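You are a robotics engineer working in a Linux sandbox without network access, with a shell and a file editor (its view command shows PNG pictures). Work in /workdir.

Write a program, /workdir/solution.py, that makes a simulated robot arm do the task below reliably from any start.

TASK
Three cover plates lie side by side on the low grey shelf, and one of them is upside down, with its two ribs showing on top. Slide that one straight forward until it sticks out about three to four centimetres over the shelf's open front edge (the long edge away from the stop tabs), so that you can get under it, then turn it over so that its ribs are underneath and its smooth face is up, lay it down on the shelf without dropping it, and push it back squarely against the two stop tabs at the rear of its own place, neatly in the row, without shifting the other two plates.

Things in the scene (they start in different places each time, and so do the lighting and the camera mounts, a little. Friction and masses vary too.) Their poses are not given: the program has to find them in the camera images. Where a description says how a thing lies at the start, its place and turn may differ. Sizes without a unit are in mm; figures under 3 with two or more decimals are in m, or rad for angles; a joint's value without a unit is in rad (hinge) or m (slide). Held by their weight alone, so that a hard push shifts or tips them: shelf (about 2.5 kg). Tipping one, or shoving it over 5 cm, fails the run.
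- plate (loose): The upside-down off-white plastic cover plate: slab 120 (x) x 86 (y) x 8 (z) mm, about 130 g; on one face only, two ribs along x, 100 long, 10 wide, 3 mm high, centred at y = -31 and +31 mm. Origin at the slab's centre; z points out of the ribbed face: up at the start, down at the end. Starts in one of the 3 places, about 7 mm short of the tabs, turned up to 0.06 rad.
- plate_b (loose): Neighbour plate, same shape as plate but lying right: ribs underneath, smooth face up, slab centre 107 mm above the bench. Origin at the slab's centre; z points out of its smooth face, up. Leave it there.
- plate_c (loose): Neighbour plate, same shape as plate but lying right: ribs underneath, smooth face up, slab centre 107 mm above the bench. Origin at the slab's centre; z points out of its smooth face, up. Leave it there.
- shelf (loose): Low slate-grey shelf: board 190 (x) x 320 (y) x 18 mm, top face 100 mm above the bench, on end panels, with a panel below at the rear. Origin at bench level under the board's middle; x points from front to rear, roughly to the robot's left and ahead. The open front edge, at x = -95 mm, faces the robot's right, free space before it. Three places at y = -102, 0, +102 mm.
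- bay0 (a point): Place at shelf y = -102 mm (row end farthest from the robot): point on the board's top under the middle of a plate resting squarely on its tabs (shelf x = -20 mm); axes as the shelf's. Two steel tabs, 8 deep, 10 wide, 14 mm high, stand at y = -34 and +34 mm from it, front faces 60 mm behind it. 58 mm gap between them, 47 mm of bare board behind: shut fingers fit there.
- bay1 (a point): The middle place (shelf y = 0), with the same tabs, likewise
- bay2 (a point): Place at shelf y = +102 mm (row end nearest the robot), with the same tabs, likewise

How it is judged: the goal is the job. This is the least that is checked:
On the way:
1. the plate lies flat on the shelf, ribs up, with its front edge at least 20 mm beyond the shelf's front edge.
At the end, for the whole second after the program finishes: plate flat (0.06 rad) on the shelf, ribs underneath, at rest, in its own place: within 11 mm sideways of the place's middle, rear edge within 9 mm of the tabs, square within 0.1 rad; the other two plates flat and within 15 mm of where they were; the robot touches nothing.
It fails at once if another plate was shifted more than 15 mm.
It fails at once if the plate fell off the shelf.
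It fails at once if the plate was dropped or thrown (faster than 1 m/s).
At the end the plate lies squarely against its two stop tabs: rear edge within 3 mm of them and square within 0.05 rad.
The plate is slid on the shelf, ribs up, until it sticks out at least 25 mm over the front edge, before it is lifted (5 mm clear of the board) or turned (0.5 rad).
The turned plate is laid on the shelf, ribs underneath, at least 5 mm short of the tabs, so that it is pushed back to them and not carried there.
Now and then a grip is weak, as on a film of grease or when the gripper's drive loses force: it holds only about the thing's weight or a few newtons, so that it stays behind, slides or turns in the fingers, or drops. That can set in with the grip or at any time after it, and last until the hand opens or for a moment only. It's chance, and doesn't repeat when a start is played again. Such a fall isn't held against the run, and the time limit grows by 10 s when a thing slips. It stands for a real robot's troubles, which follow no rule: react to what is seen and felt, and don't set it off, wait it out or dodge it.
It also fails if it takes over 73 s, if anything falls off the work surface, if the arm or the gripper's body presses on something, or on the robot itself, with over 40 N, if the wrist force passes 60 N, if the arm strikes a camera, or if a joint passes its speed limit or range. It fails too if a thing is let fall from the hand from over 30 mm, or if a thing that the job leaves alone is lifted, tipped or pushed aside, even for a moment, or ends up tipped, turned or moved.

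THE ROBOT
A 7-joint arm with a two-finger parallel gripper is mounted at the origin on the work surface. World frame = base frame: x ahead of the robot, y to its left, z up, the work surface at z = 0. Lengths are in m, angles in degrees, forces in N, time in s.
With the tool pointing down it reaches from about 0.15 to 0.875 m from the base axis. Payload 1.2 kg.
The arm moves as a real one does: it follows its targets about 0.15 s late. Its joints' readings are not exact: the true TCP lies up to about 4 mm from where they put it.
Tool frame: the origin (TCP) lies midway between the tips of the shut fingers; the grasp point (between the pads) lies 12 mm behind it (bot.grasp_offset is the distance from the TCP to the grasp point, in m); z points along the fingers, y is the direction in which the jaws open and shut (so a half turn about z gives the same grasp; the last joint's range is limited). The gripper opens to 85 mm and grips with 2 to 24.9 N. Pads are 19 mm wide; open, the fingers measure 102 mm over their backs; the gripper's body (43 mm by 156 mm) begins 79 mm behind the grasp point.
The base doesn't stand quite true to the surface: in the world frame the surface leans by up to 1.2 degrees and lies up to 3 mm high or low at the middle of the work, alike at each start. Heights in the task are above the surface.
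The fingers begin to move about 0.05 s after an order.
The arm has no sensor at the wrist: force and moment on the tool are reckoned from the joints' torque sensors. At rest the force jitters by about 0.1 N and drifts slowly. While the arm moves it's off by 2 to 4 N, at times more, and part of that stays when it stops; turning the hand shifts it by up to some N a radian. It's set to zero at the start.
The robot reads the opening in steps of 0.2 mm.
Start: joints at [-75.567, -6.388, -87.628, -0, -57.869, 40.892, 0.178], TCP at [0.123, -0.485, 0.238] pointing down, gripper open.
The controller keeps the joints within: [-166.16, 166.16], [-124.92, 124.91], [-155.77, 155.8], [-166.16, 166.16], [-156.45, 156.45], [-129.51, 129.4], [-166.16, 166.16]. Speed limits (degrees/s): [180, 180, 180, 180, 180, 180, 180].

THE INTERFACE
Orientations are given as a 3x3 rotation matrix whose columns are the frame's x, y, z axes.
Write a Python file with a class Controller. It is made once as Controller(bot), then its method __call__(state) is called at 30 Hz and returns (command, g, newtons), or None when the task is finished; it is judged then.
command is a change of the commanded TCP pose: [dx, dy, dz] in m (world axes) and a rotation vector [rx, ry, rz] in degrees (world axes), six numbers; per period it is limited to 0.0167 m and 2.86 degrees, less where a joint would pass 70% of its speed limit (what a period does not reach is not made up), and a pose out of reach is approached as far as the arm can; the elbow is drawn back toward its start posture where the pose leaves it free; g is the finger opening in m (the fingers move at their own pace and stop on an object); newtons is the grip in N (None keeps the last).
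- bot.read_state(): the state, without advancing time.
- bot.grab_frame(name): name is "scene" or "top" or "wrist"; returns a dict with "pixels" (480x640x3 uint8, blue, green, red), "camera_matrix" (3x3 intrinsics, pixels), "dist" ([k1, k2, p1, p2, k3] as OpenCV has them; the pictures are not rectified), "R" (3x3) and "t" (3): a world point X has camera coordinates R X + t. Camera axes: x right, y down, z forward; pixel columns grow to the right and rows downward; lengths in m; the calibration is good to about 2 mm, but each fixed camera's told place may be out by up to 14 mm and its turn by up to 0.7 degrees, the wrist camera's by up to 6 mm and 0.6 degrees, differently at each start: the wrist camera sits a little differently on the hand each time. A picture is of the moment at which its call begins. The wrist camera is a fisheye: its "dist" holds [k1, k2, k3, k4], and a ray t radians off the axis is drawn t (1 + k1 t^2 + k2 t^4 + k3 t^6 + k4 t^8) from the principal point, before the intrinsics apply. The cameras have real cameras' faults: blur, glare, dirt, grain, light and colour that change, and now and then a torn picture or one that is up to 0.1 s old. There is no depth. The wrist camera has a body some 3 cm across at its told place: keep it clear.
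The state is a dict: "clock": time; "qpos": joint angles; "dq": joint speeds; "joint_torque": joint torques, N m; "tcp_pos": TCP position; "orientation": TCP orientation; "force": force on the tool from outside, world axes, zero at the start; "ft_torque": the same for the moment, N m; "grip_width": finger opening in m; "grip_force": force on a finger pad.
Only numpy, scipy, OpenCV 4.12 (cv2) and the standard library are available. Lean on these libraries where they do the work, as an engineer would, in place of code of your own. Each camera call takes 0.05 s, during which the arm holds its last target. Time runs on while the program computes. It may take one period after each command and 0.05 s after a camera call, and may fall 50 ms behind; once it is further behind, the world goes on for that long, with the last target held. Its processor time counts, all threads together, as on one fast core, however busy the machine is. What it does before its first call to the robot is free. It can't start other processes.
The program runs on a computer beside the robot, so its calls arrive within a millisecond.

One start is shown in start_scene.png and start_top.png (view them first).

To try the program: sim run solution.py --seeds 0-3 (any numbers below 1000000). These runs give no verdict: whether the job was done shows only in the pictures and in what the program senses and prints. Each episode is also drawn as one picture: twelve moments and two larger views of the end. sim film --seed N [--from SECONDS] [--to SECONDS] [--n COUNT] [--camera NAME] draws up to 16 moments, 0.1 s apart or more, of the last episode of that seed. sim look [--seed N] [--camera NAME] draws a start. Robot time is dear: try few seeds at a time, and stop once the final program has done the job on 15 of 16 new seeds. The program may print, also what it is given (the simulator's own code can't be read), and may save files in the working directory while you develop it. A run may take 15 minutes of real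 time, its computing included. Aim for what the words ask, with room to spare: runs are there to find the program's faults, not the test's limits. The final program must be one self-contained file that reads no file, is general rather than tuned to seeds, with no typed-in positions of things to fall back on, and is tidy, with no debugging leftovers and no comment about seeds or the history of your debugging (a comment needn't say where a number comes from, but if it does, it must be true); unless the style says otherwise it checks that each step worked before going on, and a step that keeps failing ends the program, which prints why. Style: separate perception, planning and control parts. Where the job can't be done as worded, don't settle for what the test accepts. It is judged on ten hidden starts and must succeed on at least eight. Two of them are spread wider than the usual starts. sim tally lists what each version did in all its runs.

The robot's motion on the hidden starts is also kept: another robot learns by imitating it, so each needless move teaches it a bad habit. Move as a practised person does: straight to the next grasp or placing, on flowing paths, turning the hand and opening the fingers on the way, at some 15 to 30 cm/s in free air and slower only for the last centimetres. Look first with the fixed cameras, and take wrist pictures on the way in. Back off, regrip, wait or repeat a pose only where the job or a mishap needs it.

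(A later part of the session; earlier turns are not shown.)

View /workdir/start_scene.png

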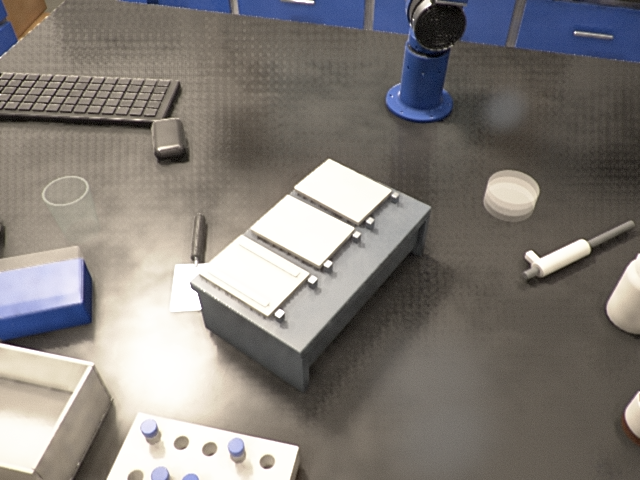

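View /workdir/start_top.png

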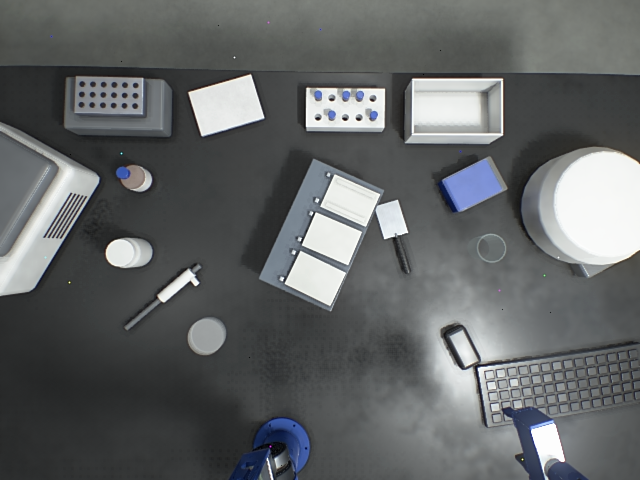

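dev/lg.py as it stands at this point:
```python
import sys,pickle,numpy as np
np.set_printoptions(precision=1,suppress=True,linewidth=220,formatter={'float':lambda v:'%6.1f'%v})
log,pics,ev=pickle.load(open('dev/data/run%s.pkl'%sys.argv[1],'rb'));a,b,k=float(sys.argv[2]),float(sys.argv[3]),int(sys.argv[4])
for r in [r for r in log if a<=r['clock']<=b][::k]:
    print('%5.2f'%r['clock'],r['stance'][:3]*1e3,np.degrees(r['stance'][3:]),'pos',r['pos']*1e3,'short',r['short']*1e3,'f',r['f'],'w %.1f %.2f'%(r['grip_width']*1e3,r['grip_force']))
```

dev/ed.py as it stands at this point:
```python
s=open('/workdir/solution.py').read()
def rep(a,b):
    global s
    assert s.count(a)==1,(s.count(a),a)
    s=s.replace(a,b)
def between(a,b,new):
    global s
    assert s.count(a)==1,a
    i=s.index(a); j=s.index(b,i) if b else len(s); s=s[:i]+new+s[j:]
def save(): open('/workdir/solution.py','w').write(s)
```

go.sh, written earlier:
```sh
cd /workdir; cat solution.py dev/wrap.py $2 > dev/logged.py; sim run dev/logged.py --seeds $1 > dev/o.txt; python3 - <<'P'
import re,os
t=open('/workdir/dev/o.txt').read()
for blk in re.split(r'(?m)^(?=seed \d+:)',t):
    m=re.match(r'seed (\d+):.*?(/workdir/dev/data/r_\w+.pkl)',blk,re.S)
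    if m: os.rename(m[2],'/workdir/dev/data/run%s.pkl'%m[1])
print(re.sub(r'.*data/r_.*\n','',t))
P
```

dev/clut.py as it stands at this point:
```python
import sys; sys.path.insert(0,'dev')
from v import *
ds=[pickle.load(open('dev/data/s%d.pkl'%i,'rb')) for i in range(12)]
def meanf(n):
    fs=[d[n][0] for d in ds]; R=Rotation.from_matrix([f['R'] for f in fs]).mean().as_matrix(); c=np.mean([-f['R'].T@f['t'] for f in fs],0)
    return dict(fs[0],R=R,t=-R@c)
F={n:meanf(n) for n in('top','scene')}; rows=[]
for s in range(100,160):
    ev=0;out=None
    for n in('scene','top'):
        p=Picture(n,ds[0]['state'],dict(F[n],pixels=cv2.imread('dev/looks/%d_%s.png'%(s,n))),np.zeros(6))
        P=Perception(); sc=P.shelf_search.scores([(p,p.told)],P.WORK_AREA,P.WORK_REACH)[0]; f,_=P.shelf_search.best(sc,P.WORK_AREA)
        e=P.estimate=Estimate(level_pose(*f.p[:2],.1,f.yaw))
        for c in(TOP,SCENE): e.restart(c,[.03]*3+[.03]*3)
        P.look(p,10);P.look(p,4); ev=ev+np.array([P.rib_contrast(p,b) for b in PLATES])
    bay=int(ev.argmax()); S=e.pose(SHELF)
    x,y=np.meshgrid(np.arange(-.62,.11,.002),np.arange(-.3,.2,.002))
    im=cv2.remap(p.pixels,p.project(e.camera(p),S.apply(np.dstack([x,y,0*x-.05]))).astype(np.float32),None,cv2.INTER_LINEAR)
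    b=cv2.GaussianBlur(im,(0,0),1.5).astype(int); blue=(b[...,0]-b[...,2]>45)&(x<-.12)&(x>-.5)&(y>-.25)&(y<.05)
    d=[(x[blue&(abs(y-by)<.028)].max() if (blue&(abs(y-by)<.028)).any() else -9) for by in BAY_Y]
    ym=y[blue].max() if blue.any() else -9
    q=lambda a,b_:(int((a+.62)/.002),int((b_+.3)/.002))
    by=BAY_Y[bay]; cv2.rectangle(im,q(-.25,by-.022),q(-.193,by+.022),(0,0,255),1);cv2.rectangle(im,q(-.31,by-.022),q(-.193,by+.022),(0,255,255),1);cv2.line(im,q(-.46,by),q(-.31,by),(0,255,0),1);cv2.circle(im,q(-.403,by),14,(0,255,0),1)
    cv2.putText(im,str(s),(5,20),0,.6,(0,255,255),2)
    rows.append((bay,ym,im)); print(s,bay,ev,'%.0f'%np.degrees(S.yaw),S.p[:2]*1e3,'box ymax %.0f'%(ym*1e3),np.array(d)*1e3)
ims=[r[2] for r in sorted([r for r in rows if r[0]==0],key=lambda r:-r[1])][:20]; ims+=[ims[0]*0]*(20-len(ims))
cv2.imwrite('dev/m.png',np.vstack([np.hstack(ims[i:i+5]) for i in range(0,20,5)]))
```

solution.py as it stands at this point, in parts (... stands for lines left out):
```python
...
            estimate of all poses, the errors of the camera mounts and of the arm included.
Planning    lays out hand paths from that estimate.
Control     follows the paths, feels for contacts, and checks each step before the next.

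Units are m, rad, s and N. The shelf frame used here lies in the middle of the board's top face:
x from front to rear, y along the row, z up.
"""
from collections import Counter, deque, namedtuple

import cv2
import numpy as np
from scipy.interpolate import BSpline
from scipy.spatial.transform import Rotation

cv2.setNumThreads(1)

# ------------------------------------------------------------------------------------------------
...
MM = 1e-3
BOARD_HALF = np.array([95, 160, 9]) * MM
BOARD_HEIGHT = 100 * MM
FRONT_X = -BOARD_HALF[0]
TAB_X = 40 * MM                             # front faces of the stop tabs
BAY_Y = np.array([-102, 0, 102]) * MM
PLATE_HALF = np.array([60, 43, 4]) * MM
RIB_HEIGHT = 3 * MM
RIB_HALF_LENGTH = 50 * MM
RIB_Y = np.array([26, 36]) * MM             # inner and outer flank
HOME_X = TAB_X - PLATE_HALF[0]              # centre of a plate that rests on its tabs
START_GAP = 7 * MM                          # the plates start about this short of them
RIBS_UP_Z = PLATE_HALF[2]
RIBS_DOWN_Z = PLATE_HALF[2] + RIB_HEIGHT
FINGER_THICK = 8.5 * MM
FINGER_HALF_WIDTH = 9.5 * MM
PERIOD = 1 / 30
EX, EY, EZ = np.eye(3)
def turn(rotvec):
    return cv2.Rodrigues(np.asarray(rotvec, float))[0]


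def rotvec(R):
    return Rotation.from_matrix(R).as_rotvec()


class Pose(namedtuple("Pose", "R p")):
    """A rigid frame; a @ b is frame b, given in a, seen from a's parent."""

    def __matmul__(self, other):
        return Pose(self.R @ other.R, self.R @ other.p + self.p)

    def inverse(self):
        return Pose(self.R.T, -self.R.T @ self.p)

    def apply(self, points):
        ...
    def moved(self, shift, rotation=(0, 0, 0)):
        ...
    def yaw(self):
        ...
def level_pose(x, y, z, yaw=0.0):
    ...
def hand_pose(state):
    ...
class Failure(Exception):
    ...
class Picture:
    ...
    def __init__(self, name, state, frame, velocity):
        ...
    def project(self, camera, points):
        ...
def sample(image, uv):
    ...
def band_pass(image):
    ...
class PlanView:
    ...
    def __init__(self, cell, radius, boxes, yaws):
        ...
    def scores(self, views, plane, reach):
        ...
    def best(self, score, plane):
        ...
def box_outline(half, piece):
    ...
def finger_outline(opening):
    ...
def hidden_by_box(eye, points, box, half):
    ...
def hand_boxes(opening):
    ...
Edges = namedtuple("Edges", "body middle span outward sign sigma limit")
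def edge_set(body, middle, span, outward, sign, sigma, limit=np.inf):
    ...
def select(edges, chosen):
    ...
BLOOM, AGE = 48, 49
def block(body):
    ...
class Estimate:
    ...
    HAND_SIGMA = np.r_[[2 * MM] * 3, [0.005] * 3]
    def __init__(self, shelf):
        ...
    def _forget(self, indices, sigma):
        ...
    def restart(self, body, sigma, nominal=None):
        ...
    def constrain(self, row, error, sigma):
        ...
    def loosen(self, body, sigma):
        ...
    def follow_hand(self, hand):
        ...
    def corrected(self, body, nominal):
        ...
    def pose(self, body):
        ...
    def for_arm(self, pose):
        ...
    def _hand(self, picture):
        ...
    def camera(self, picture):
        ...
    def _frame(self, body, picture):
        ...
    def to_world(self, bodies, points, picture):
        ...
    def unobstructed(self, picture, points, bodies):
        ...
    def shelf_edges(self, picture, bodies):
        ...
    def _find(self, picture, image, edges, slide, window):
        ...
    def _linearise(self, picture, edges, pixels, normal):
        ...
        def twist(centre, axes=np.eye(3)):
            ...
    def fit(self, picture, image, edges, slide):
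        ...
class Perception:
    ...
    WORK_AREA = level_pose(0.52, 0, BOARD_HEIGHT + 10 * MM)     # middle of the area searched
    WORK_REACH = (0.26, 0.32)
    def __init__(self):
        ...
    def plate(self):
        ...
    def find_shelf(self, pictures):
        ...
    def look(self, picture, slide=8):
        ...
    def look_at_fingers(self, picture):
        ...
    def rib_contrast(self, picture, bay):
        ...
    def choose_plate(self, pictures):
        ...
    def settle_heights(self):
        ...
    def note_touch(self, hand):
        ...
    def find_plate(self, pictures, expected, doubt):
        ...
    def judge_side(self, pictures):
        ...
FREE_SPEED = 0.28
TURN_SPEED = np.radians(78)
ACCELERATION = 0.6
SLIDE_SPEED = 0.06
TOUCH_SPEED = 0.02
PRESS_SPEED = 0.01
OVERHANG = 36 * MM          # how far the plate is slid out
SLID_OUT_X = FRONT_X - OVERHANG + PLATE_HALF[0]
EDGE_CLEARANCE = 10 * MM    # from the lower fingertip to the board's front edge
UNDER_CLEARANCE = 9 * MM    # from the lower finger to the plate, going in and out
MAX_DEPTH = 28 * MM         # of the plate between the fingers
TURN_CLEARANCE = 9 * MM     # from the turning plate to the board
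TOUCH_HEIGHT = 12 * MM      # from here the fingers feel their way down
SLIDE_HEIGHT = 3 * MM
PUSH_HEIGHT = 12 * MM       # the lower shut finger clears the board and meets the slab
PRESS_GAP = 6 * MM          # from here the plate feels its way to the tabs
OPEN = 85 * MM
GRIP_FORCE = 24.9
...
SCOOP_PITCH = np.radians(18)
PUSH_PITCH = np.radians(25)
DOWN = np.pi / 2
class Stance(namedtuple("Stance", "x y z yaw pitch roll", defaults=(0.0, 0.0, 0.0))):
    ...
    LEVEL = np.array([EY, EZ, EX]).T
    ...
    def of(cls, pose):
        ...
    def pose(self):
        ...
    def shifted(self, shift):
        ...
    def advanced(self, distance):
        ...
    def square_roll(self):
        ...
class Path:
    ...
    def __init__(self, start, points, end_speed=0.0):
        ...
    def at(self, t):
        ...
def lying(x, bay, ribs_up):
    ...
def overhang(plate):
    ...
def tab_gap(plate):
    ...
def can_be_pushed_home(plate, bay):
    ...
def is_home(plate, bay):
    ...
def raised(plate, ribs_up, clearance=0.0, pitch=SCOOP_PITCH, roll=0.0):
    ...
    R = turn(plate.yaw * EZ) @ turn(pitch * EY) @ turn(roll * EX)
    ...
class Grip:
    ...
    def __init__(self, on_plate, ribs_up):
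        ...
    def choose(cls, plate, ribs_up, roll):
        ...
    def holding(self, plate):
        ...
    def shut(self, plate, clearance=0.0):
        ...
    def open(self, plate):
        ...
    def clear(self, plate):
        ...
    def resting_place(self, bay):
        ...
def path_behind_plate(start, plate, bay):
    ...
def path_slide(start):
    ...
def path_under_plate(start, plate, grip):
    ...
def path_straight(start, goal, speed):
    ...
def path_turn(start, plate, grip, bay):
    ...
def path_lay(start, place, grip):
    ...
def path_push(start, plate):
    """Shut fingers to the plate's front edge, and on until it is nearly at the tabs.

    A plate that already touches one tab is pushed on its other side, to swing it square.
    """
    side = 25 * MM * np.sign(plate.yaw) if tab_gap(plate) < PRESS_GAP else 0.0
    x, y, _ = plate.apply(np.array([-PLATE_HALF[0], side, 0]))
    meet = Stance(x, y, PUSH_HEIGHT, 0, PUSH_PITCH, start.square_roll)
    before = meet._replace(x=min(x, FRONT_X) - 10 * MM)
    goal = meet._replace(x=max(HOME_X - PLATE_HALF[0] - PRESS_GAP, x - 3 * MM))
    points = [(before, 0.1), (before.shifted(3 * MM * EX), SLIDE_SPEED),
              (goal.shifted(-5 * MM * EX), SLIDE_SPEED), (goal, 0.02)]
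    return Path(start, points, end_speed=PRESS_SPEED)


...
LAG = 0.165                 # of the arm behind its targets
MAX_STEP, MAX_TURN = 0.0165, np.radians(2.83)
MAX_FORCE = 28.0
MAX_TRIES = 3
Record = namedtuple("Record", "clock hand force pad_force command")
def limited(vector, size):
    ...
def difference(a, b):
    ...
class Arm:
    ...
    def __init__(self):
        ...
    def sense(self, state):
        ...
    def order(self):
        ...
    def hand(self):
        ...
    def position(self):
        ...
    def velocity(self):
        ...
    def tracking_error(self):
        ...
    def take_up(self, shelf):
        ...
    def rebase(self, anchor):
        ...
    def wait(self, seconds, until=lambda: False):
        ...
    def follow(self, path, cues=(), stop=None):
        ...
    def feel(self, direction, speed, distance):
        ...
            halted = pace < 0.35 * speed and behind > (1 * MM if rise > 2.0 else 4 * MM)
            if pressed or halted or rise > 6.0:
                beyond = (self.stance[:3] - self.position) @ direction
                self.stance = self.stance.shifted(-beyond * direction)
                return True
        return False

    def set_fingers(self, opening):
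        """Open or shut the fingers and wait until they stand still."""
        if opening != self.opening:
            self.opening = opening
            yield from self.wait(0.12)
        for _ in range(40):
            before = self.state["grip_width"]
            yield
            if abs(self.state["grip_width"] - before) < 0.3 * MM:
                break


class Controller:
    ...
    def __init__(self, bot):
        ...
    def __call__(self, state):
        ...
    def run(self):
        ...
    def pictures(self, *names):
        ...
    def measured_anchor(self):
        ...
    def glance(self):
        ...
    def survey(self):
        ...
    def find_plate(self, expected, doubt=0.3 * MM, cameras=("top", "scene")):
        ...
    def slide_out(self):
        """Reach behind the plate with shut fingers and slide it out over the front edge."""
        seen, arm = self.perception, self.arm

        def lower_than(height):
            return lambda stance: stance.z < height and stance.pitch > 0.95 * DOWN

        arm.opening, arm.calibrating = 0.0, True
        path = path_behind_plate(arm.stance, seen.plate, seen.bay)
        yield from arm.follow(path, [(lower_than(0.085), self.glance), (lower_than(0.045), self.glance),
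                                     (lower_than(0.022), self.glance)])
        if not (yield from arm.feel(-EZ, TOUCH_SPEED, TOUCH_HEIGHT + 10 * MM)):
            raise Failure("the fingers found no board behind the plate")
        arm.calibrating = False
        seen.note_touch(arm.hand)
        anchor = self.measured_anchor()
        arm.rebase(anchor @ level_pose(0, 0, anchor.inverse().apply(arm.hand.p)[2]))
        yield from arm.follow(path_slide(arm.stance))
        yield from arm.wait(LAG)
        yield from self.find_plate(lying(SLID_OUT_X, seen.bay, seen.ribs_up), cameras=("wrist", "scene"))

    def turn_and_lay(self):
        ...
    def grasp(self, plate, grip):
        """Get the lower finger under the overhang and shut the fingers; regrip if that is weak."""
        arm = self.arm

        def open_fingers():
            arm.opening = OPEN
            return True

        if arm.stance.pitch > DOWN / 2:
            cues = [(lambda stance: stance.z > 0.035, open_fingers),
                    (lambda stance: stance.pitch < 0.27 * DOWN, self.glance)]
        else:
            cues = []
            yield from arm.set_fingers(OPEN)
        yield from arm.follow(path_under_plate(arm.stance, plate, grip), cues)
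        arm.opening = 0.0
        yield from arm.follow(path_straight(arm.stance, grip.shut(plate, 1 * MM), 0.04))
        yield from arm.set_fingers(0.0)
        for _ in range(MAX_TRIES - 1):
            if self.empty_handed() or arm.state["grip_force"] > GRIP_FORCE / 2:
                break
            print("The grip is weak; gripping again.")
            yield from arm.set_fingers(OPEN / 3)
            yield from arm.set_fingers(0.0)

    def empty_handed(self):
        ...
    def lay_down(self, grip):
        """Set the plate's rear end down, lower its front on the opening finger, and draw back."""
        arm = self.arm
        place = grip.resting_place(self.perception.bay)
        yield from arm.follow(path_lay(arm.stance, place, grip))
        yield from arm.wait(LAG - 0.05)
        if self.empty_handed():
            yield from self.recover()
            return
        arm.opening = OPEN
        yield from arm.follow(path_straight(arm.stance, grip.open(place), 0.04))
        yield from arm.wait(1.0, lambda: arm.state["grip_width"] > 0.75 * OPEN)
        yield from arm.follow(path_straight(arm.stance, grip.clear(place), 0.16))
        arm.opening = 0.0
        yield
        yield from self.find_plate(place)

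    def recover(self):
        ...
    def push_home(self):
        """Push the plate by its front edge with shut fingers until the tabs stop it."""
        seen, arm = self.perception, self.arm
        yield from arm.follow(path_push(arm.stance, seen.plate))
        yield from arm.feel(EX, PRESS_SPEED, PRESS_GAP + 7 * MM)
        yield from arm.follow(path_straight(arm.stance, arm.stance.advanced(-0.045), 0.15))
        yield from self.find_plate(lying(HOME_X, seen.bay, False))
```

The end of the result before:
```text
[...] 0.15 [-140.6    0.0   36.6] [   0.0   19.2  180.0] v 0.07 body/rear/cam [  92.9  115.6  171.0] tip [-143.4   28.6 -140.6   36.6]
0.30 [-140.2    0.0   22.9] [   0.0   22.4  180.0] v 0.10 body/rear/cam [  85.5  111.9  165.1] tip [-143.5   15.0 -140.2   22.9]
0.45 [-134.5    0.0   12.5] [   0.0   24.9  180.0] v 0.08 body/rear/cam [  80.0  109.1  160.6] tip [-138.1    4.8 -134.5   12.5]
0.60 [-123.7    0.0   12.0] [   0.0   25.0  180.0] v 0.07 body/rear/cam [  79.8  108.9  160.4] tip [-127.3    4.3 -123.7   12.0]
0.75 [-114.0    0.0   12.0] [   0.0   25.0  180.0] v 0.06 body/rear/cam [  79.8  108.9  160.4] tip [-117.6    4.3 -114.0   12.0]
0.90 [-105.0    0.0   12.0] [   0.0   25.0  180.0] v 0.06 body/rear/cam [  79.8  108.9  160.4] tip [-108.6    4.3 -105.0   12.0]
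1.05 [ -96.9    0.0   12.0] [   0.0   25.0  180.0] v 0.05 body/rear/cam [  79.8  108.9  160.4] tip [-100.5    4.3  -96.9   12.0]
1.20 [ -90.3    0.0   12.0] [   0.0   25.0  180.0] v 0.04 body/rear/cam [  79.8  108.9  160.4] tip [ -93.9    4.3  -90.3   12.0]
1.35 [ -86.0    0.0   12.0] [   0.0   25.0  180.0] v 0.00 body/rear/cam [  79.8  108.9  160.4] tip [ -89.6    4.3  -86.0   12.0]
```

```bash
cd /workdir; sed -i 's/x=min(x, FRONT_X) - 10 \* MM/x=min(x, FRONT_X) - 12 * MM/' solution.py; bash dev/go.sh 109; python3 dev/lg.py 109 6.5 9 2; python3 dev/lg.py 109 11.2 17 3; sim film --seed 109 --from 7.3 --to 15.4 --n 16 --camera scene
```

View /workdir/pics/part_0_109.png

```text
seed 109: ran (17.87 s, 0.07 s of it while the program computed)
  peaks (forces smoothed over 0.04 s; joint_speed as a share of its limit): {'wrist_N': 2.75, 'joint_speed': 0.47}
  printed:
     0.00 shelf [ 570.7 -148.7   98.6] 57.5 bay 0 [ 5.7 -0.1  0.1] [-7.5 -1.2  4.  -1.7] [-9.7  1.8  7.   1.3] [-8.8  2.3  7.  -0.5]
     4.50 feel True [  49.7 -103.     1.8]
     5.70 plate True [-51.4  -3.3   4.    0.4] overhang 36.4
     8.62 grasp None w 7.9 f 24.8 [ 0.5  0.3 -1.1] [-0.7 -2.3 -3.6] [-57.4  37.6 -77.7  63.2 -52.3  50.8 -30.9]
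    11.62 plate True [-52.6  -1.9  32.7  -0.4] overhang 34.6
    13.38 plate True [-52.3  -0.2   7.   -0. ] overhang 37.3
    15.75 feel True [ -79.2 -101.9   11.5]
    16.32 plate True [-0.9 -0.1  7.  -0.2] overhang -14.1
    Done: the plate lies smooth face up against its tabs.
    16.32 end [-1.2 -0.   7.1 -0. ] [-10.1   2.1   7.1   1.4] [-9.2  2.9  7.2 -0.8] shelf [ 573.4 -149.8   99.6]
seed 109 drawn, picture: /workdir/pics/film_28_109.png
1 run

 6.50 [ -64.5 -104.8   72.1] [   0.1   60.2   -0.0] pos [ -37.3 -104.3   61.2] short [   0.0    0.2   -0.4] f [  -3.1   -0.1   -0.4] w 31.7 0.00
 6.57 [ -75.8 -105.1   74.6] [   0.1   55.0   -0.0] pos [ -48.8 -104.9   66.2] short [   0.6    0.5    0.2] f [  -1.9   -0.9    0.9] w 40.3 0.00
 6.63 [ -87.3 -105.3   76.0] [   0.2   49.8   -0.1] pos [ -60.1 -105.2   71.7] short [   0.9    0.5   -1.1] f [  -2.5   -0.7   -0.4] w 49.0 0.00
 6.70 [ -98.9 -105.4   76.1] [   0.2   44.6   -0.1] pos [ -71.6 -106.0   75.6] short [   1.2    1.0   -2.1] f [  -2.0   -0.7   -0.2] w 57.7 0.00
 6.77 [-110.5 -105.5   74.6] [   0.2   39.4   -0.1] pos [ -83.3 -106.1   77.5] short [   1.4    0.9   -2.0] f [  -2.3    0.2   -1.8] w 66.4 0.00
 6.83 [-121.6 -105.6   71.4] [   0.2   34.3   -0.1] pos [ -94.9 -106.4   77.9] short [   1.5    1.0   -1.7] f [  -1.7    0.3    0.2] w 74.9 0.00
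 6.90 [-130.6 -105.6   66.5] [   0.2   29.6   -0.1] pos [-106.6 -106.7   76.8] short [   1.6    1.2   -1.3] f [  -1.1   -0.3   -0.5] w 82.0 0.00
 6.97 [-136.6 -105.6   60.1] [   0.2   25.6   -0.1] pos [-118.7 -107.0   74.0] short [   2.3    1.5   -0.9] f [  -2.5    1.0    0.5] w 84.0 0.00
 7.03 [-139.0 -105.6   52.5] [   0.2   22.4   -0.1] pos [-131.8 -107.0   70.1] short [   5.3    2.1   -0.3] f [  -2.7   -0.1   -1.3] w 84.5 0.00
 7.15 [-137.0 -105.6   44.7] [   0.2   20.1   -0.1] pos [-144.7 -106.9   59.6] short [   7.3    2.9    0.2] f [  -2.6    1.2   -1.3] w 84.5 0.00
 7.22 [-131.7 -105.5   38.7] [   0.2   18.8   -0.1] pos [-146.2 -108.0   56.0] short [   7.6    3.9   -0.3] f [  -3.4    0.2    0.3] w 84.5 0.00
 7.28 [-125.8 -105.5   35.1] [   0.2   18.4   -0.1] pos [-146.0 -108.6   48.8] short [   7.7    4.0    0.5] f [  -4.3   -1.0   -2.3] w 84.5 0.00
 7.35 [-120.2 -105.5   32.6] [   0.2   18.2   -0.1] pos [-142.6 -108.8   42.1] short [   8.2    3.7   -0.4] f [  -2.3   -0.9    0.0] w 84.5 0.00
 7.42 [-115.0 -105.5   30.6] [   0.2   18.1   -0.1] pos [-136.5 -107.8   38.0] short [   8.0    2.5   -1.2] f [  -2.3   -0.2   -0.7] w 84.5 0.00
 7.48 [-110.3 -105.5   28.9] [   0.2   18.0   -0.1] pos [-129.3 -107.1   35.1] short [   6.5    1.7   -1.3] f [  -2.3   -0.4   -0.9] w 84.5 0.00
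 7.55 [-105.9 -105.5   27.4] [   0.2   18.0   -0.1] pos [-121.8 -106.9   32.6] short [   4.4    1.4   -1.1] f [  -2.8   -0.3   -1.7] w 84.5 0.00
 7.62 [-101.8 -105.5   26.1] [   0.2   18.0   -0.1] pos [-113.8 -106.3   30.6] short [   1.4    0.9   -0.9] f [  -4.9   -0.1   -1.5] w 84.5 0.00
 7.68 [ -98.0 -105.4   24.8] [   0.2   18.0   -0.1] pos [-105.5 -105.7   28.9] short [  -2.5    0.2   -0.8] f [  -2.3   -0.8   -0.5] w 84.5 0.00
 7.75 [ -94.6 -105.4   23.7] [   0.2   18.0   -0.1] pos [-100.8 -105.2   27.1] short [  -2.9   -0.3   -0.4] f [  -3.7    0.7   -0.1] w 84.5 0.00
 7.82 [ -92.6 -105.4   23.0] [   0.2   18.0   -0.1] pos [ -97.2 -104.8   25.3] short [  -2.6   -0.6    0.1] f [  -3.2   -0.5   -1.3] w 84.5 0.00
 7.88 [ -92.1 -105.4   23.1] [   0.2   18.0   -0.1] pos [ -94.0 -104.8   23.6] short [  -2.2   -0.6    0.6] f [  -3.1   -0.0   -1.5] w 84.5 0.00
 7.95 [ -93.4 -105.4   25.0] [   0.2   18.0   -0.1] pos [ -91.9 -104.6   22.5] short [  -1.3   -0.8    0.7] f [  -2.7   -0.1   -2.9] w 84.1 0.00
 8.02 [ -94.9 -105.4   27.2] [   0.2   18.0   -0.1] pos [ -91.3 -104.7   22.1] short [  -0.6   -0.7    0.7] f [  -3.4    0.3   -1.2] w 78.6 0.00
 8.08 [ -96.4 -105.5   29.4] [   0.2   18.0   -0.1] pos [ -91.7 -105.0   22.2] short [  -1.0   -0.4    1.8] f [  -5.1   -0.4   -1.0] w 70.4 0.00
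 8.15 [ -98.0 -105.5   31.6] [   0.2   18.0   -0.1] pos [ -92.5 -104.7   22.5] short [  -1.7   -0.7    3.7] f [  -4.0   -0.6   -3.2] w 62.1 0.27
 8.22 [ -99.1 -105.5   33.2] [   0.2   18.0   -0.1] pos [ -93.8 -104.2   24.0] short [  -2.0   -1.2    4.4] f [  -2.3    0.1   -1.0] w 53.5 0.25
 8.28 [ -99.2 -105.5   33.3] [   0.2   18.0   -0.1] pos [ -95.2 -103.8   26.4] short [  -2.1   -1.7    4.2] f [  -1.5   -1.0   -3.0] w 44.8 0.25
 8.35 [ -99.2 -105.5   33.3] [   0.2   18.0   -0.1] pos [ -96.8 -104.3   28.9] short [  -1.9   -1.2    3.8] f [  -1.0   -1.7   -2.1] w 36.1 0.24
 8.42 [ -99.2 -105.5   33.3] [   0.2   18.0   -0.1] pos [ -97.8 -104.7   30.7] short [  -1.4   -0.8    2.7] f [  -1.1   -1.3   -1.9] w 27.4 0.23
 8.48 [ -99.2 -105.5   33.3] [   0.2   18.0   -0.1] pos [ -98.3 -104.9   31.6] short [  -0.9   -0.6    1.7] f [  -1.2   -0.9   -2.3] w 18.7 0.24
 8.55 [ -99.2 -105.5   33.3] [   0.2   18.0   -0.1] pos [ -98.5 -105.1   32.2] short [  -0.7   -0.4    1.2] f [  -2.0   -0.6   -2.1] w 10.0 0.26
 8.62 [ -99.2 -105.5   33.8] [   0.2   18.0   -0.0] pos [ -98.7 -105.2   32.2] short [  -0.5   -0.3    1.1] f [  -2.4   -0.7   -3.5] w 7.9 24.83
 8.68 [ -99.2 -105.4   35.5] [   0.2   17.9    0.5] pos [ -98.8 -105.1   32.2] short [  -0.3   -0.3    1.1] f [  -2.8    0.7   -4.8] w 7.9 24.83
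 8.75 [ -99.3 -105.4   37.6] [   0.2   17.7    1.8] pos [ -98.8 -105.0   32.7] short [  -0.3   -0.4    0.7] f [  -2.4    0.4   -4.3] w 7.9 24.83
 8.82 [ -99.4 -105.2   39.8] [   0.2   17.4    3.9] pos [ -98.9 -104.9   33.6] short [  -0.3   -0.6    0.9] f [  -1.6   -1.9   -4.3] w 7.9 24.83
 8.88 [ -99.6 -105.1   42.2] [   0.1   17.0    6.8] pos [ -99.0 -104.8   35.4] short [  -0.2   -0.6    1.2] f [  -2.7   -2.1   -2.8] w 7.9 24.83
 8.95 [ -99.8 -104.9   44.7] [   0.1   16.4   10.4] pos [ -99.1 -104.7   37.7] short [  -0.2   -0.6    1.1] f [  -1.7   -1.0   -1.6] w 7.9 24.83
11.22 [ -99.0 -102.0   42.4] [   0.2   17.6  177.7] pos [-100.5 -101.6   46.4] short [   1.1   -0.4   -0.9] f [  -1.0   -1.5    0.2] w 7.9 24.84
11.32 [ -98.9 -102.0   41.8] [   0.2   17.9  179.1] pos [-100.2 -101.7   44.5] short [   1.1   -0.3   -1.1] f [  -1.3   -1.7    1.3] w 7.9 24.84
11.42 [ -98.8 -102.0   41.3] [   0.2   18.0  180.1] pos [ -99.9 -101.6   43.2] short [   1.0   -0.4   -1.0] f [  -2.5   -1.6    1.5] w 7.9 24.84
11.52 [ -98.8 -102.0   41.3] [   0.2   18.0  180.1] pos [ -99.8 -101.7   42.2] short [   1.0   -0.3   -0.7] f [  -1.2   -2.1    0.8] w 7.9 24.84
11.62 [ -98.8 -101.8   41.1] [   0.2   18.0  180.1] pos [ -99.7 -102.0   41.4] short [   0.9   -0.0   -0.1] f [  -1.2   -1.5   -0.6] w 7.9 24.84
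11.82 [ -99.2 -100.5   37.0] [   0.5   18.0  180.2] pos [ -98.8 -101.6   41.1] short [   0.0   -0.3    0.1] f [  -1.3   -2.7   -0.1] w 7.9 24.84
11.92 [ -99.2 -100.3   32.9] [   0.6   18.0  180.2] pos [ -98.8 -101.0   41.1] short [  -0.2   -0.3   -0.8] f [  -0.5   -3.8    0.3] w 7.9 24.84
12.02 [ -99.2 -100.3   30.9] [   0.6   18.0  180.2] pos [ -98.9 -100.7   37.7] short [  -0.3    0.4   -2.3] f [  -1.7   -2.1   -0.5] w 7.9 24.84
12.12 [ -99.2 -100.3   30.9] [   0.6   18.0  180.2] pos [ -98.9 -100.3   33.7] short [  -0.3    0.0   -1.9] f [  -2.1   -0.9    0.2] w 7.9 24.84
12.22 [ -98.2 -100.3   30.0] [   0.6   18.0  180.2] pos [ -98.7 -100.0   31.7] short [  -0.5   -0.3   -0.9] f [  -2.3   -1.0    0.8] w 7.9 24.84
12.32 [ -95.2 -100.3   27.3] [   0.6   18.0  180.2] pos [ -98.3  -99.9   31.2] short [  -0.9   -0.4   -0.3] f [  -2.4   -2.0    2.5] w 14.1 0.30
12.42 [ -92.4 -100.3   24.8] [   0.6   18.0  180.2] pos [ -96.9 -100.5   29.5] short [  -0.3    0.2   -0.4] f [  -2.4   -1.4    1.7] w 26.2 0.27
12.52 [ -92.0 -100.3   24.4] [   0.6   18.0  180.2] pos [ -94.7 -101.3   27.6] short [   0.5    1.0   -1.2] f [  -1.8   -1.7    1.6] w 39.0 0.28
12.62 [ -92.0 -100.3   24.4] [   0.6   18.0  180.2] pos [ -92.7 -101.1   26.0] short [   0.7    0.9   -1.6] f [  -0.9    0.4    1.6] w 52.1 0.28
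12.72 [ -92.3 -100.3   24.5] [   0.6   18.0  180.2] pos [ -91.9 -100.7   25.0] short [  -0.1    0.4   -0.6] f [  -1.2   -1.5    0.4] w 65.0 0.10
12.82 [ -97.0 -100.3   26.1] [   0.6   18.0  180.2] pos [ -91.6 -100.5   25.0] short [  -0.4    0.2   -0.6] f [  -2.4   -1.6    1.2] w 78.0 0.00
12.92 [-107.5 -100.4   29.5] [   0.6   18.0  180.2] pos [ -92.3  -99.7   24.9] short [  -1.0   -0.6   -0.0] f [  -1.6   -1.9    1.7] w 83.8 0.00
13.02 [-122.4 -100.6   34.3] [   0.6   18.0  180.2] pos [ -98.3  -98.5   25.8] short [  -1.7   -1.9    1.2] f [  -1.2   -1.9   -2.6] w 84.5 0.00
13.12 [-135.7 -100.7   38.6] [   0.6   18.0  180.2] pos [-110.8  -99.2   29.9] short [  -1.7   -1.3    1.2] f [  -0.8   -0.2    1.1] w 84.5 0.00
13.22 [-143.5 -100.8   41.2] [   0.6   18.0  180.2] pos [-125.7 -100.2   34.8] short [  -1.9   -0.4    1.2] f [  -1.3   -0.4    1.0] w 84.5 0.00
13.32 [-145.6 -100.8   41.8] [   0.6   18.0  180.2] pos [-138.7 -100.8   38.7] short [  -0.4    0.0    1.0] f [  -1.8   -1.6    0.4] w 84.5 0.00
13.52 [-145.5 -100.9   40.8] [   0.6   18.2  180.2] pos [-147.7 -100.5   41.4] short [   2.2   -0.3    0.4] f [  -3.4   -2.0    2.9] w 74.7 0.00
13.62 [-145.3 -101.1   35.5] [   0.5   19.5  180.1] pos [-145.3 -100.1   40.9] short [  -0.3   -0.7    0.6] f [  -2.4   -1.0    1.7] w 62.0 0.00
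13.72 [-144.6 -101.5   26.2] [   0.3   21.7  180.1] pos [-142.7  -99.8   37.0] short [  -2.7   -1.1    2.4] f [  -1.8   -0.4    0.7] w 49.0 0.00
13.82 [-142.7 -101.9   17.0] [   0.1   23.8  180.0] pos [-143.8 -101.7   29.8] short [  -1.3    0.4    2.7] f [  -1.2   -1.2    1.7] w 36.1 0.00
13.92 [-136.5 -102.2   12.3] [   0.0   24.9  180.0] pos [-143.5 -102.3   22.0] short [  -0.6    0.6    0.9] f [   0.1   -2.3   -0.4] w 23.2 0.00
14.02 [-129.2 -102.2   12.0] [   0.0   25.0  180.0] pos [-140.3 -102.4   15.6] short [  -0.8    0.4   -1.2] f [  -3.0   -1.1   -0.1] w 10.0 0.00
14.12 [-122.4 -102.2   12.0] [   0.0   25.0  180.0] pos [-133.1 -102.2   12.9] short [  -0.8    0.0   -0.9] f [  -1.4   -1.5    0.4] w 1.4 0.00
14.22 [-116.0 -102.2   12.0] [   0.0   25.0  180.0] pos [-125.3 -101.5   11.9] short [  -1.5   -0.6    0.1] f [  -1.3   -1.4    1.1] w 0.4 0.07
14.32 [-109.9 -102.2   12.0] [   0.0   25.0  180.0] pos [-119.4 -101.7   11.4] short [  -0.7   -0.5    0.6] f [  -2.0   -1.4    0.9] w 0.4 0.10
14.42 [-104.1 -102.2   12.0] [   0.0   25.0  180.0] pos [-113.3 -101.7   11.4] short [  -0.5   -0.5    0.6] f [  -5.0   -1.5    1.2] w 0.4 0.10
14.52 [ -98.7 -102.2   12.0] [   0.0   25.0  180.0] pos [-107.5 -101.8   11.5] short [  -0.3   -0.4    0.5] f [  -2.3   -1.6    2.8] w 0.4 0.10
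14.62 [ -93.9 -102.2   12.0] [   0.0   25.0  180.0] pos [-102.0 -101.8   11.5] short [  -0.1   -0.3    0.5] f [  -1.5   -2.5    2.9] w 0.4 0.10
14.72 [ -89.9 -102.2   12.0] [   0.0   25.0  180.0] pos [ -96.9 -101.9   11.6] short [  -0.0   -0.3    0.4] f [  -1.9   -1.7   -0.4] w 0.4 0.10
14.82 [ -86.8 -102.2   12.0] [   0.0   25.0  180.0] pos [ -92.4 -101.9   11.6] short [  -0.0   -0.3    0.4] f [  -2.0   -1.9    1.2] w 0.4 0.10
14.92 [ -85.7 -102.2   12.0] [   0.0   25.0  180.0] pos [ -88.7 -101.9   11.6] short [   0.0   -0.3    0.4] f [  -2.0   -0.4    0.8] w 0.4 0.10
15.02 [ -84.7 -102.2   12.0] [   0.0   25.0  180.0] pos [ -86.3 -101.9   11.6] short [   0.2   -0.3    0.4] f [  -1.9   -0.9    1.4] w 0.4 0.10
15.12 [ -83.7 -102.2   12.0] [   0.0   25.0  180.0] pos [ -85.1 -102.0   11.6] short [  -0.2   -0.1    0.4] f [  -2.3   -2.2    1.0] w 0.4 0.11
15.22 [ -82.7 -102.2   12.0] [   0.0   25.0  180.0] pos [ -84.2 -102.2   11.5] short [  -0.1    0.0    0.5] f [  -2.5   -3.4    0.4] w 0.4 0.11
15.32 [ -81.7 -102.2   12.0] [   0.0   25.0  180.0] pos [ -83.3 -102.3   11.5] short [  -0.1    0.1    0.5] f [  -2.2   -3.3    1.1] w 0.4 0.11
15.42 [ -80.7 -102.2   12.0] [   0.0   25.0  180.0] pos [ -82.2 -102.2   11.5] short [  -0.1   -0.0    0.5] f [  -1.0   -2.8    1.5] w 0.4 0.10
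15.52 [ -79.7 -102.2   12.0] [   0.0   25.0  180.0] pos [ -81.1 -102.1   11.5] short [  -0.2   -0.1    0.5] f [  -1.7   -2.2    1.6] w 0.4 0.10
15.62 [ -78.7 -102.2   12.0] [   0.0   25.0  180.0] pos [ -80.0 -102.0   11.5] short [  -0.3   -0.2    0.5] f [  -0.9   -1.6    2.0] w 0.4 0.10
15.72 [ -77.7 -102.2   12.0] [   0.0   25.0  180.0] pos [ -79.2 -101.9   11.5] short [  -0.1   -0.3    0.5] f [  -2.0   -1.6    2.0] w 0.4 0.54
15.82 [ -81.9 -102.2   13.3] [   0.0   25.0  180.0] pos [ -79.2 -102.0   11.5] short [   0.9   -0.2    0.5] f [  -1.2   -2.1    1.9] w 0.4 0.29
15.92 [ -90.1 -102.2   17.1] [   0.0   25.0  180.0] pos [ -79.2 -101.8   11.5] short [  -0.4   -0.3    0.6] f [  -0.9   -2.9    1.7] w 0.4 0.18
16.02 [-103.0 -102.2   23.1] [   0.0   25.0  180.0] pos [ -81.4  -99.5   13.9] short [  -2.7   -2.6    0.5] f [  -1.6   -0.9    1.2] w 0.4 0.00
16.12 [-113.9 -102.2   28.2] [   0.0   25.0  180.0] pos [ -91.8 -100.5   19.2] short [  -2.4   -1.7   -0.1] f [   0.2   -1.4   -0.9] w 0.4 0.00
16.22 [-119.3 -102.2   30.7] [   0.0   25.0  180.0] pos [-104.7 -101.8   26.0] short [  -2.7   -0.4   -0.8] f [  -1.7   -2.4    0.4] w 0.4 0.00
16.32 [-120.0 -102.2   31.0] [   0.0   25.0  180.0] pos [-115.6 -102.4   30.1] short [  -0.8    0.3   -0.8] f [  -0.8   -1.8   -0.2] w 0.4 0.00
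picture: /workdir/pics/part_1_109.png
```

```text
The path /workdir/pics/part_0_109.png does not exist. Please provide a valid path.
```

View /workdir/pics/part_1_109.png

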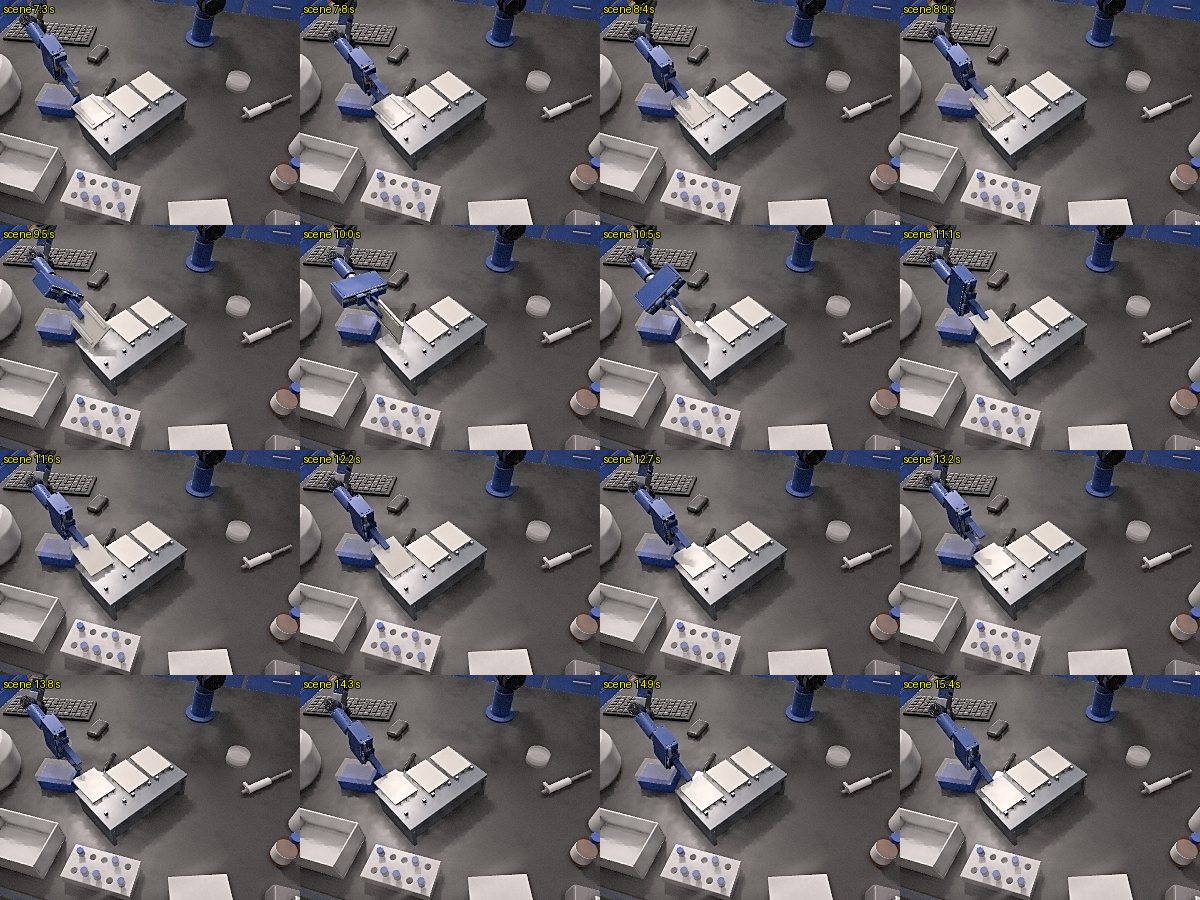

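```bash
cd /workdir/dev; python3 - <<'E'
from ed import *
rep('''        yield from arm.follow(path_straight(arm.stance, grip.clear(place), 0.16))
        arm.opening = 0.0
        yield
        yield from self.find_plate(place)
''','''        clear = grip.clear(place)
        yield from arm.follow(path_straight(arm.stance, clear, 0.16),
                              [(lambda stance: stance.x < clear.x + 6 * MM, partial(arm.start_fingers, 0.0))])
        yield from self.find_plate(place)
''')
rep('''        arm = self.arm

        def open_fingers():
            arm.opening = OPEN
            return True

''','''        arm = self.arm
''')
rep("0.035, open_fingers)","0.035, partial(arm.start_fingers, OPEN))")
rep('''    def set_fingers(self, opening):''','''    def start_fingers(self, opening):
        """Open or shut the fingers while the hand moves on."""
        self.opening = opening
        return True

    def set_fingers(self, opening):''')
rep("namedtuple\n\nimport cv2","namedtuple\nfrom functools import partial\n\nimport cv2")
rep('''        yield from arm.follow(path_push(arm.stance, seen.plate))''','''        yield from arm.wait(1.0, lambda: arm.state["grip_width"] < 0.75 * OPEN)     # shut on arrival
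        yield from arm.follow(path_push(arm.stance, seen.plate))''')
import ed
ed.s=ed.s.replace("        arm.opening = 0.0\n","        arm.start_fingers(0.0)\n").replace("        arm.opening = OPEN\n","        arm.start_fingers(OPEN)\n").replace("        arm.opening, arm.calibrating = 0.0, True\n","        arm.start_fingers(0.0)\n        arm.calibrating = True\n")
save()
E
cd ..; cat > dev/f1.py <<'E'
def fault(s,st,r):
    A=s.arm; c,g,n=r; b=s.perception.bay
    if A.stance is None or getattr(s,'fdone',0): return r
    roll=np.degrees(A.stance.roll)
    if b==1:
        if g>0 and roll>5: s.fdone=1
        elif roll>5: n=2
    elif b==2:
        if g>0 and roll>5: s.fdone=1
        elif roll>5: g=.0092
    else:
        if roll>65:
            s.fk=getattr(s,'fk',0)+1; g=.03 if s.fk<14 else g
            if s.fk>14: s.fdone=1
    return c,g,n
E
bash dev/go.sh 6,8,3 dev/f1.py
```

```text
seed 6: ran (17.86 s, 0.06 s of it while the program computed)
  peaks (forces smoothed over 0.04 s; joint_speed as a share of its limit): {'wrist_N': 5.91, 'joint_speed': 0.49}
  printed:
     0.00 shelf [537.5 -80.5  99.1] 64.7 bay 1 [-0.2  5.8 -0.3] [-9.4  1.3  7.   1. ] [-8.9  1.2  4.   0.5] [-7.7  0.1  7.   1.5]
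     4.46 feel True [47.3  0.8  1.5]
     5.62 plate True [-51.8   1.4   4.    0.9] overhang 36.8
     8.57 grasp None w 7.9 f 24.8 [ 0.3  0.2 -0.8] [-3.2  1.   1.7] [-59.1  22.5 -98.6  57.  -59.8  47.5 -40.4]
    11.57 plate True [-52.6   7.5  32.8   5.3] overhang 34.3
    13.47 plate True [-51.4   1.2   7.    0.5] overhang 36.4
    15.74 feel True [-81.    0.9  11.7]
    16.31 plate True [-2.   3.7  6.9  1.1] overhang -13.0
    Done: the plate lies smooth face up against its tabs.
    16.31 end [-9.3  1.1  7.2  1.1] [-2.   3.7  6.9  1.2] [-7.9  0.1  7.2  1.9] shelf [539.4 -79.3  99.8]
seed 8: ran (24.57 s, 0.07 s of it while the program computed)
  peaks (forces smoothed over 0.04 s; joint_speed as a share of its limit): {'wrist_N': 4.49, 'joint_speed': 0.47}
  printed:
     0.00 shelf [550.9 -45.3  99.8] 64.1 bay 0 [ 6.5  0.  -0.1] [-6.5  0.8  4.  -2. ] [-8.8  0.7  7.   0.2] [-7.1  1.6  7.   0.4]
     4.73 feel True [  50.5 -101.1    1. ]
     5.93 plate True [-50.9  -2.1   4.    0.2] overhang 35.9
     8.85 grasp None w 7.9 f 24.8 [ 0.6  0.5 -1.1] [ 3.2  3.1 -5. ] [-51.6  30.3 -87.9  62.  -55.   47.4 -34.3]
    The plate is not in the fingers; looking for it.
    11.65 plate True [-51.  -20.7   4.   24.6] overhang 30.6
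    11.65 plate True [-50.9 -20.7   3.8  24.7] overhang 30.5
    14.92 grasp None w 7.9 f 24.9 [ 0.8  0.5 -0.6] [ 0.4  3.4 -1.2] [-47.7  42.6 -69.2  59.1 -53.2  59.9 143.5]
    17.92 plate True [-49.8  -2.9  31.3  -3.5] overhang 31.6
    19.72 plate True [-44.1  -0.    7.    0.5] overhang 29.1
    22.45 feel True [ -78.5 -102.6   11.8]
    23.02 plate True [-0.4  0.2  7.  -0.2] overhang -14.6
    Done: the plate lies smooth face up against its tabs.
    23.02 end [-0.4  0.3  7.  -0.2] [-9.2  0.7  7.2  0.3] [-7.4  1.3  7.   0.4] shelf [546.4 -42.7 101.1]
seed 3: ran (18.26 s, 0.06 s of it while the program computed)
  peaks (forces smoothed over 0.04 s; joint_speed as a share of its limit): {'wrist_N': 7.55, 'joint_speed': 0.56}
  printed:
     0.00 shelf [590.   64.2 100.3] 63.6 bay 2 [0.2 0.1 5.5] [-8.9 -1.7  7.   0.1] [-10.7  -0.3   7.    1.6] [-9.3  1.   4.  -2.3]
     4.96 feel True [ 47.4 102.7   2.1]
     6.12 plate True [-50.3  -3.2   3.9   1.3] overhang 35.3
     9.04 grasp None w 7.9 f 24.8 [ 0.2  0.6 -1.5] [-1.  -0.  -3.9] [ -51.     0.1 -125.1   61.6  -61.7   36.9  -41. ]
    12.04 plate True [-53.7   5.   30.5   3.8] overhang 34.7
    13.88 plate True [-51.6   2.2   7.    2.2] overhang 36.5
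    16.14 feel True [-80.5 102.3  11.5]
    16.71 plate True [-1.8  1.7  7.1  1. ] overhang -13.2
    Done: the plate lies smooth face up against its tabs.
    16.71 end [-8.1 -1.9  7.3 -0. ] [-10.1  -0.2   7.1   1.5] [-1.7  1.7  7.1  1. ] shelf [590.6  61.8 103.1]
seed 3 drawn, picture: /workdir/pics/film_31_3.png
seed 6 drawn, picture: /workdir/pics/film_31_6.png
seed 8 drawn, picture: /workdir/pics/film_31_8.png
3 run
```

```bash
cd /workdir; cat > dev/t4.py <<'E'
exec(open('dev/clut.py').read().split('for s in range(100')[0])
np.set_printoptions(precision=2)
P=Perception()
for s in range(100,160):
    o='';ps=[];G=0;M=0;flag=False
    for n in('top','scene'):
        p=Picture(n,ds[0]['state'],dict(F[n],pixels=cv2.imread('dev/looks/%d_%s.png'%(s,n))),np.zeros(6)); ps.append(p)
        sc=P.shelf_search.scores([(p,p.told)],P.WORK_AREA,P.WORK_REACH)[0]; f,m=P.shelf_search.best(sc,P.WORK_AREA)
        k,r,c=np.unravel_index(sc.argmax(),sc.shape); sc[:,max(r-10,0):r+10,max(c-10,0):c+10]=0
        e=P.estimate=Estimate(level_pose(*f.p[:2],.1,f.yaw))
        for c in(TOP,SCENE): e.restart(c,[.03]*3+[.03]*3)
        P.look(p,10);b,fit=P.look(p,4); fr=np.array([fit[b==i].mean() for i in PLATES])
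        g=np.array([P.rib_contrast(p,b) for b in PLATES]); p.grey=p.pixels.min(2).astype(np.float32); mm=np.array([P.rib_contrast(p,b) for b in PLATES]); G=G+g;M=M+mm
        o+=' %s %.2f/%.2f %s %s'%(n,m,sc.max(),f.p[:2],fr); flag|= m-sc.max()<.15 or fr.min()<.6
    mg=lambda v:np.sort(v)[-1]-np.sort(v)[-2]
    if flag or mg(G)<3.5 or mg(M)<3.5: print(s,o,G,M)
E
python3 dev/t4.py
```

```text
101  top 1.03/0.64 [ 0.58 -0.02] [1. 1. 1.] scene 0.58/0.43 [0.58 0.  ] [0.9 0.9 0.9] [-0.04  0.17  2.59] [-0.    0.03  2.69]
105  top 0.99/0.65 [ 0.59 -0.02] [1. 1. 1.] scene 0.92/0.65 [0.6  0.02] [1. 1. 1.] [-0.01  0.01  1.85] [0.02 0.15 2.05]
109  top 1.01/0.67 [ 0.58 -0.14] [1. 1. 1.] scene 0.72/0.59 [ 0.57 -0.12] [0.9 1.  1. ] [ 5.8  -0.02  0.04] [ 6.06  0.11 -0.14]
113  top 0.99/0.63 [0.55 0.02] [1. 1. 1.] scene 0.35/0.33 [0.59 0.03] [0.7  1.   0.95] [3.97 0.05 3.69] [3.84 0.13 3.82]
118  top 0.91/0.56 [0.62 0.04] [1. 1. 1.] scene 0.86/0.61 [0.62 0.08] [1.   1.   0.95] [0.   0.   0.86] [0.13 0.   1.27]
131  top 1.05/0.67 [ 0.54 -0.  ] [1. 1. 1.] scene 0.66/0.56 [ 0.54 -0.  ] [0.9  0.8  0.85] [6.76 0.03 0.29] [ 6.48 -0.02 -0.16]
146  top 0.97/0.64 [0.58 0.06] [1. 1. 1.] scene 0.69/0.53 [0.56 0.07] [1.  1.  0.6] [-0.04 -0.06  3.48] [-0.01  0.13  3.43]
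149  top 1.00/0.66 [ 0.56 -0.02] [1. 1. 1.] scene 0.73/0.63 [0.58 0.01] [1. 1. 1.] [0.12 5.05 0.11] [-0.15  5.14 -0.07]
159  top 1.02/0.64 [ 0.55 -0.08] [1. 1. 1.] scene 0.54/0.45 [ 0.6  -0.05] [0.9  0.9  0.95] [ 0.35 -0.1   5.22] [ 0.44 -0.05  5.05]
```

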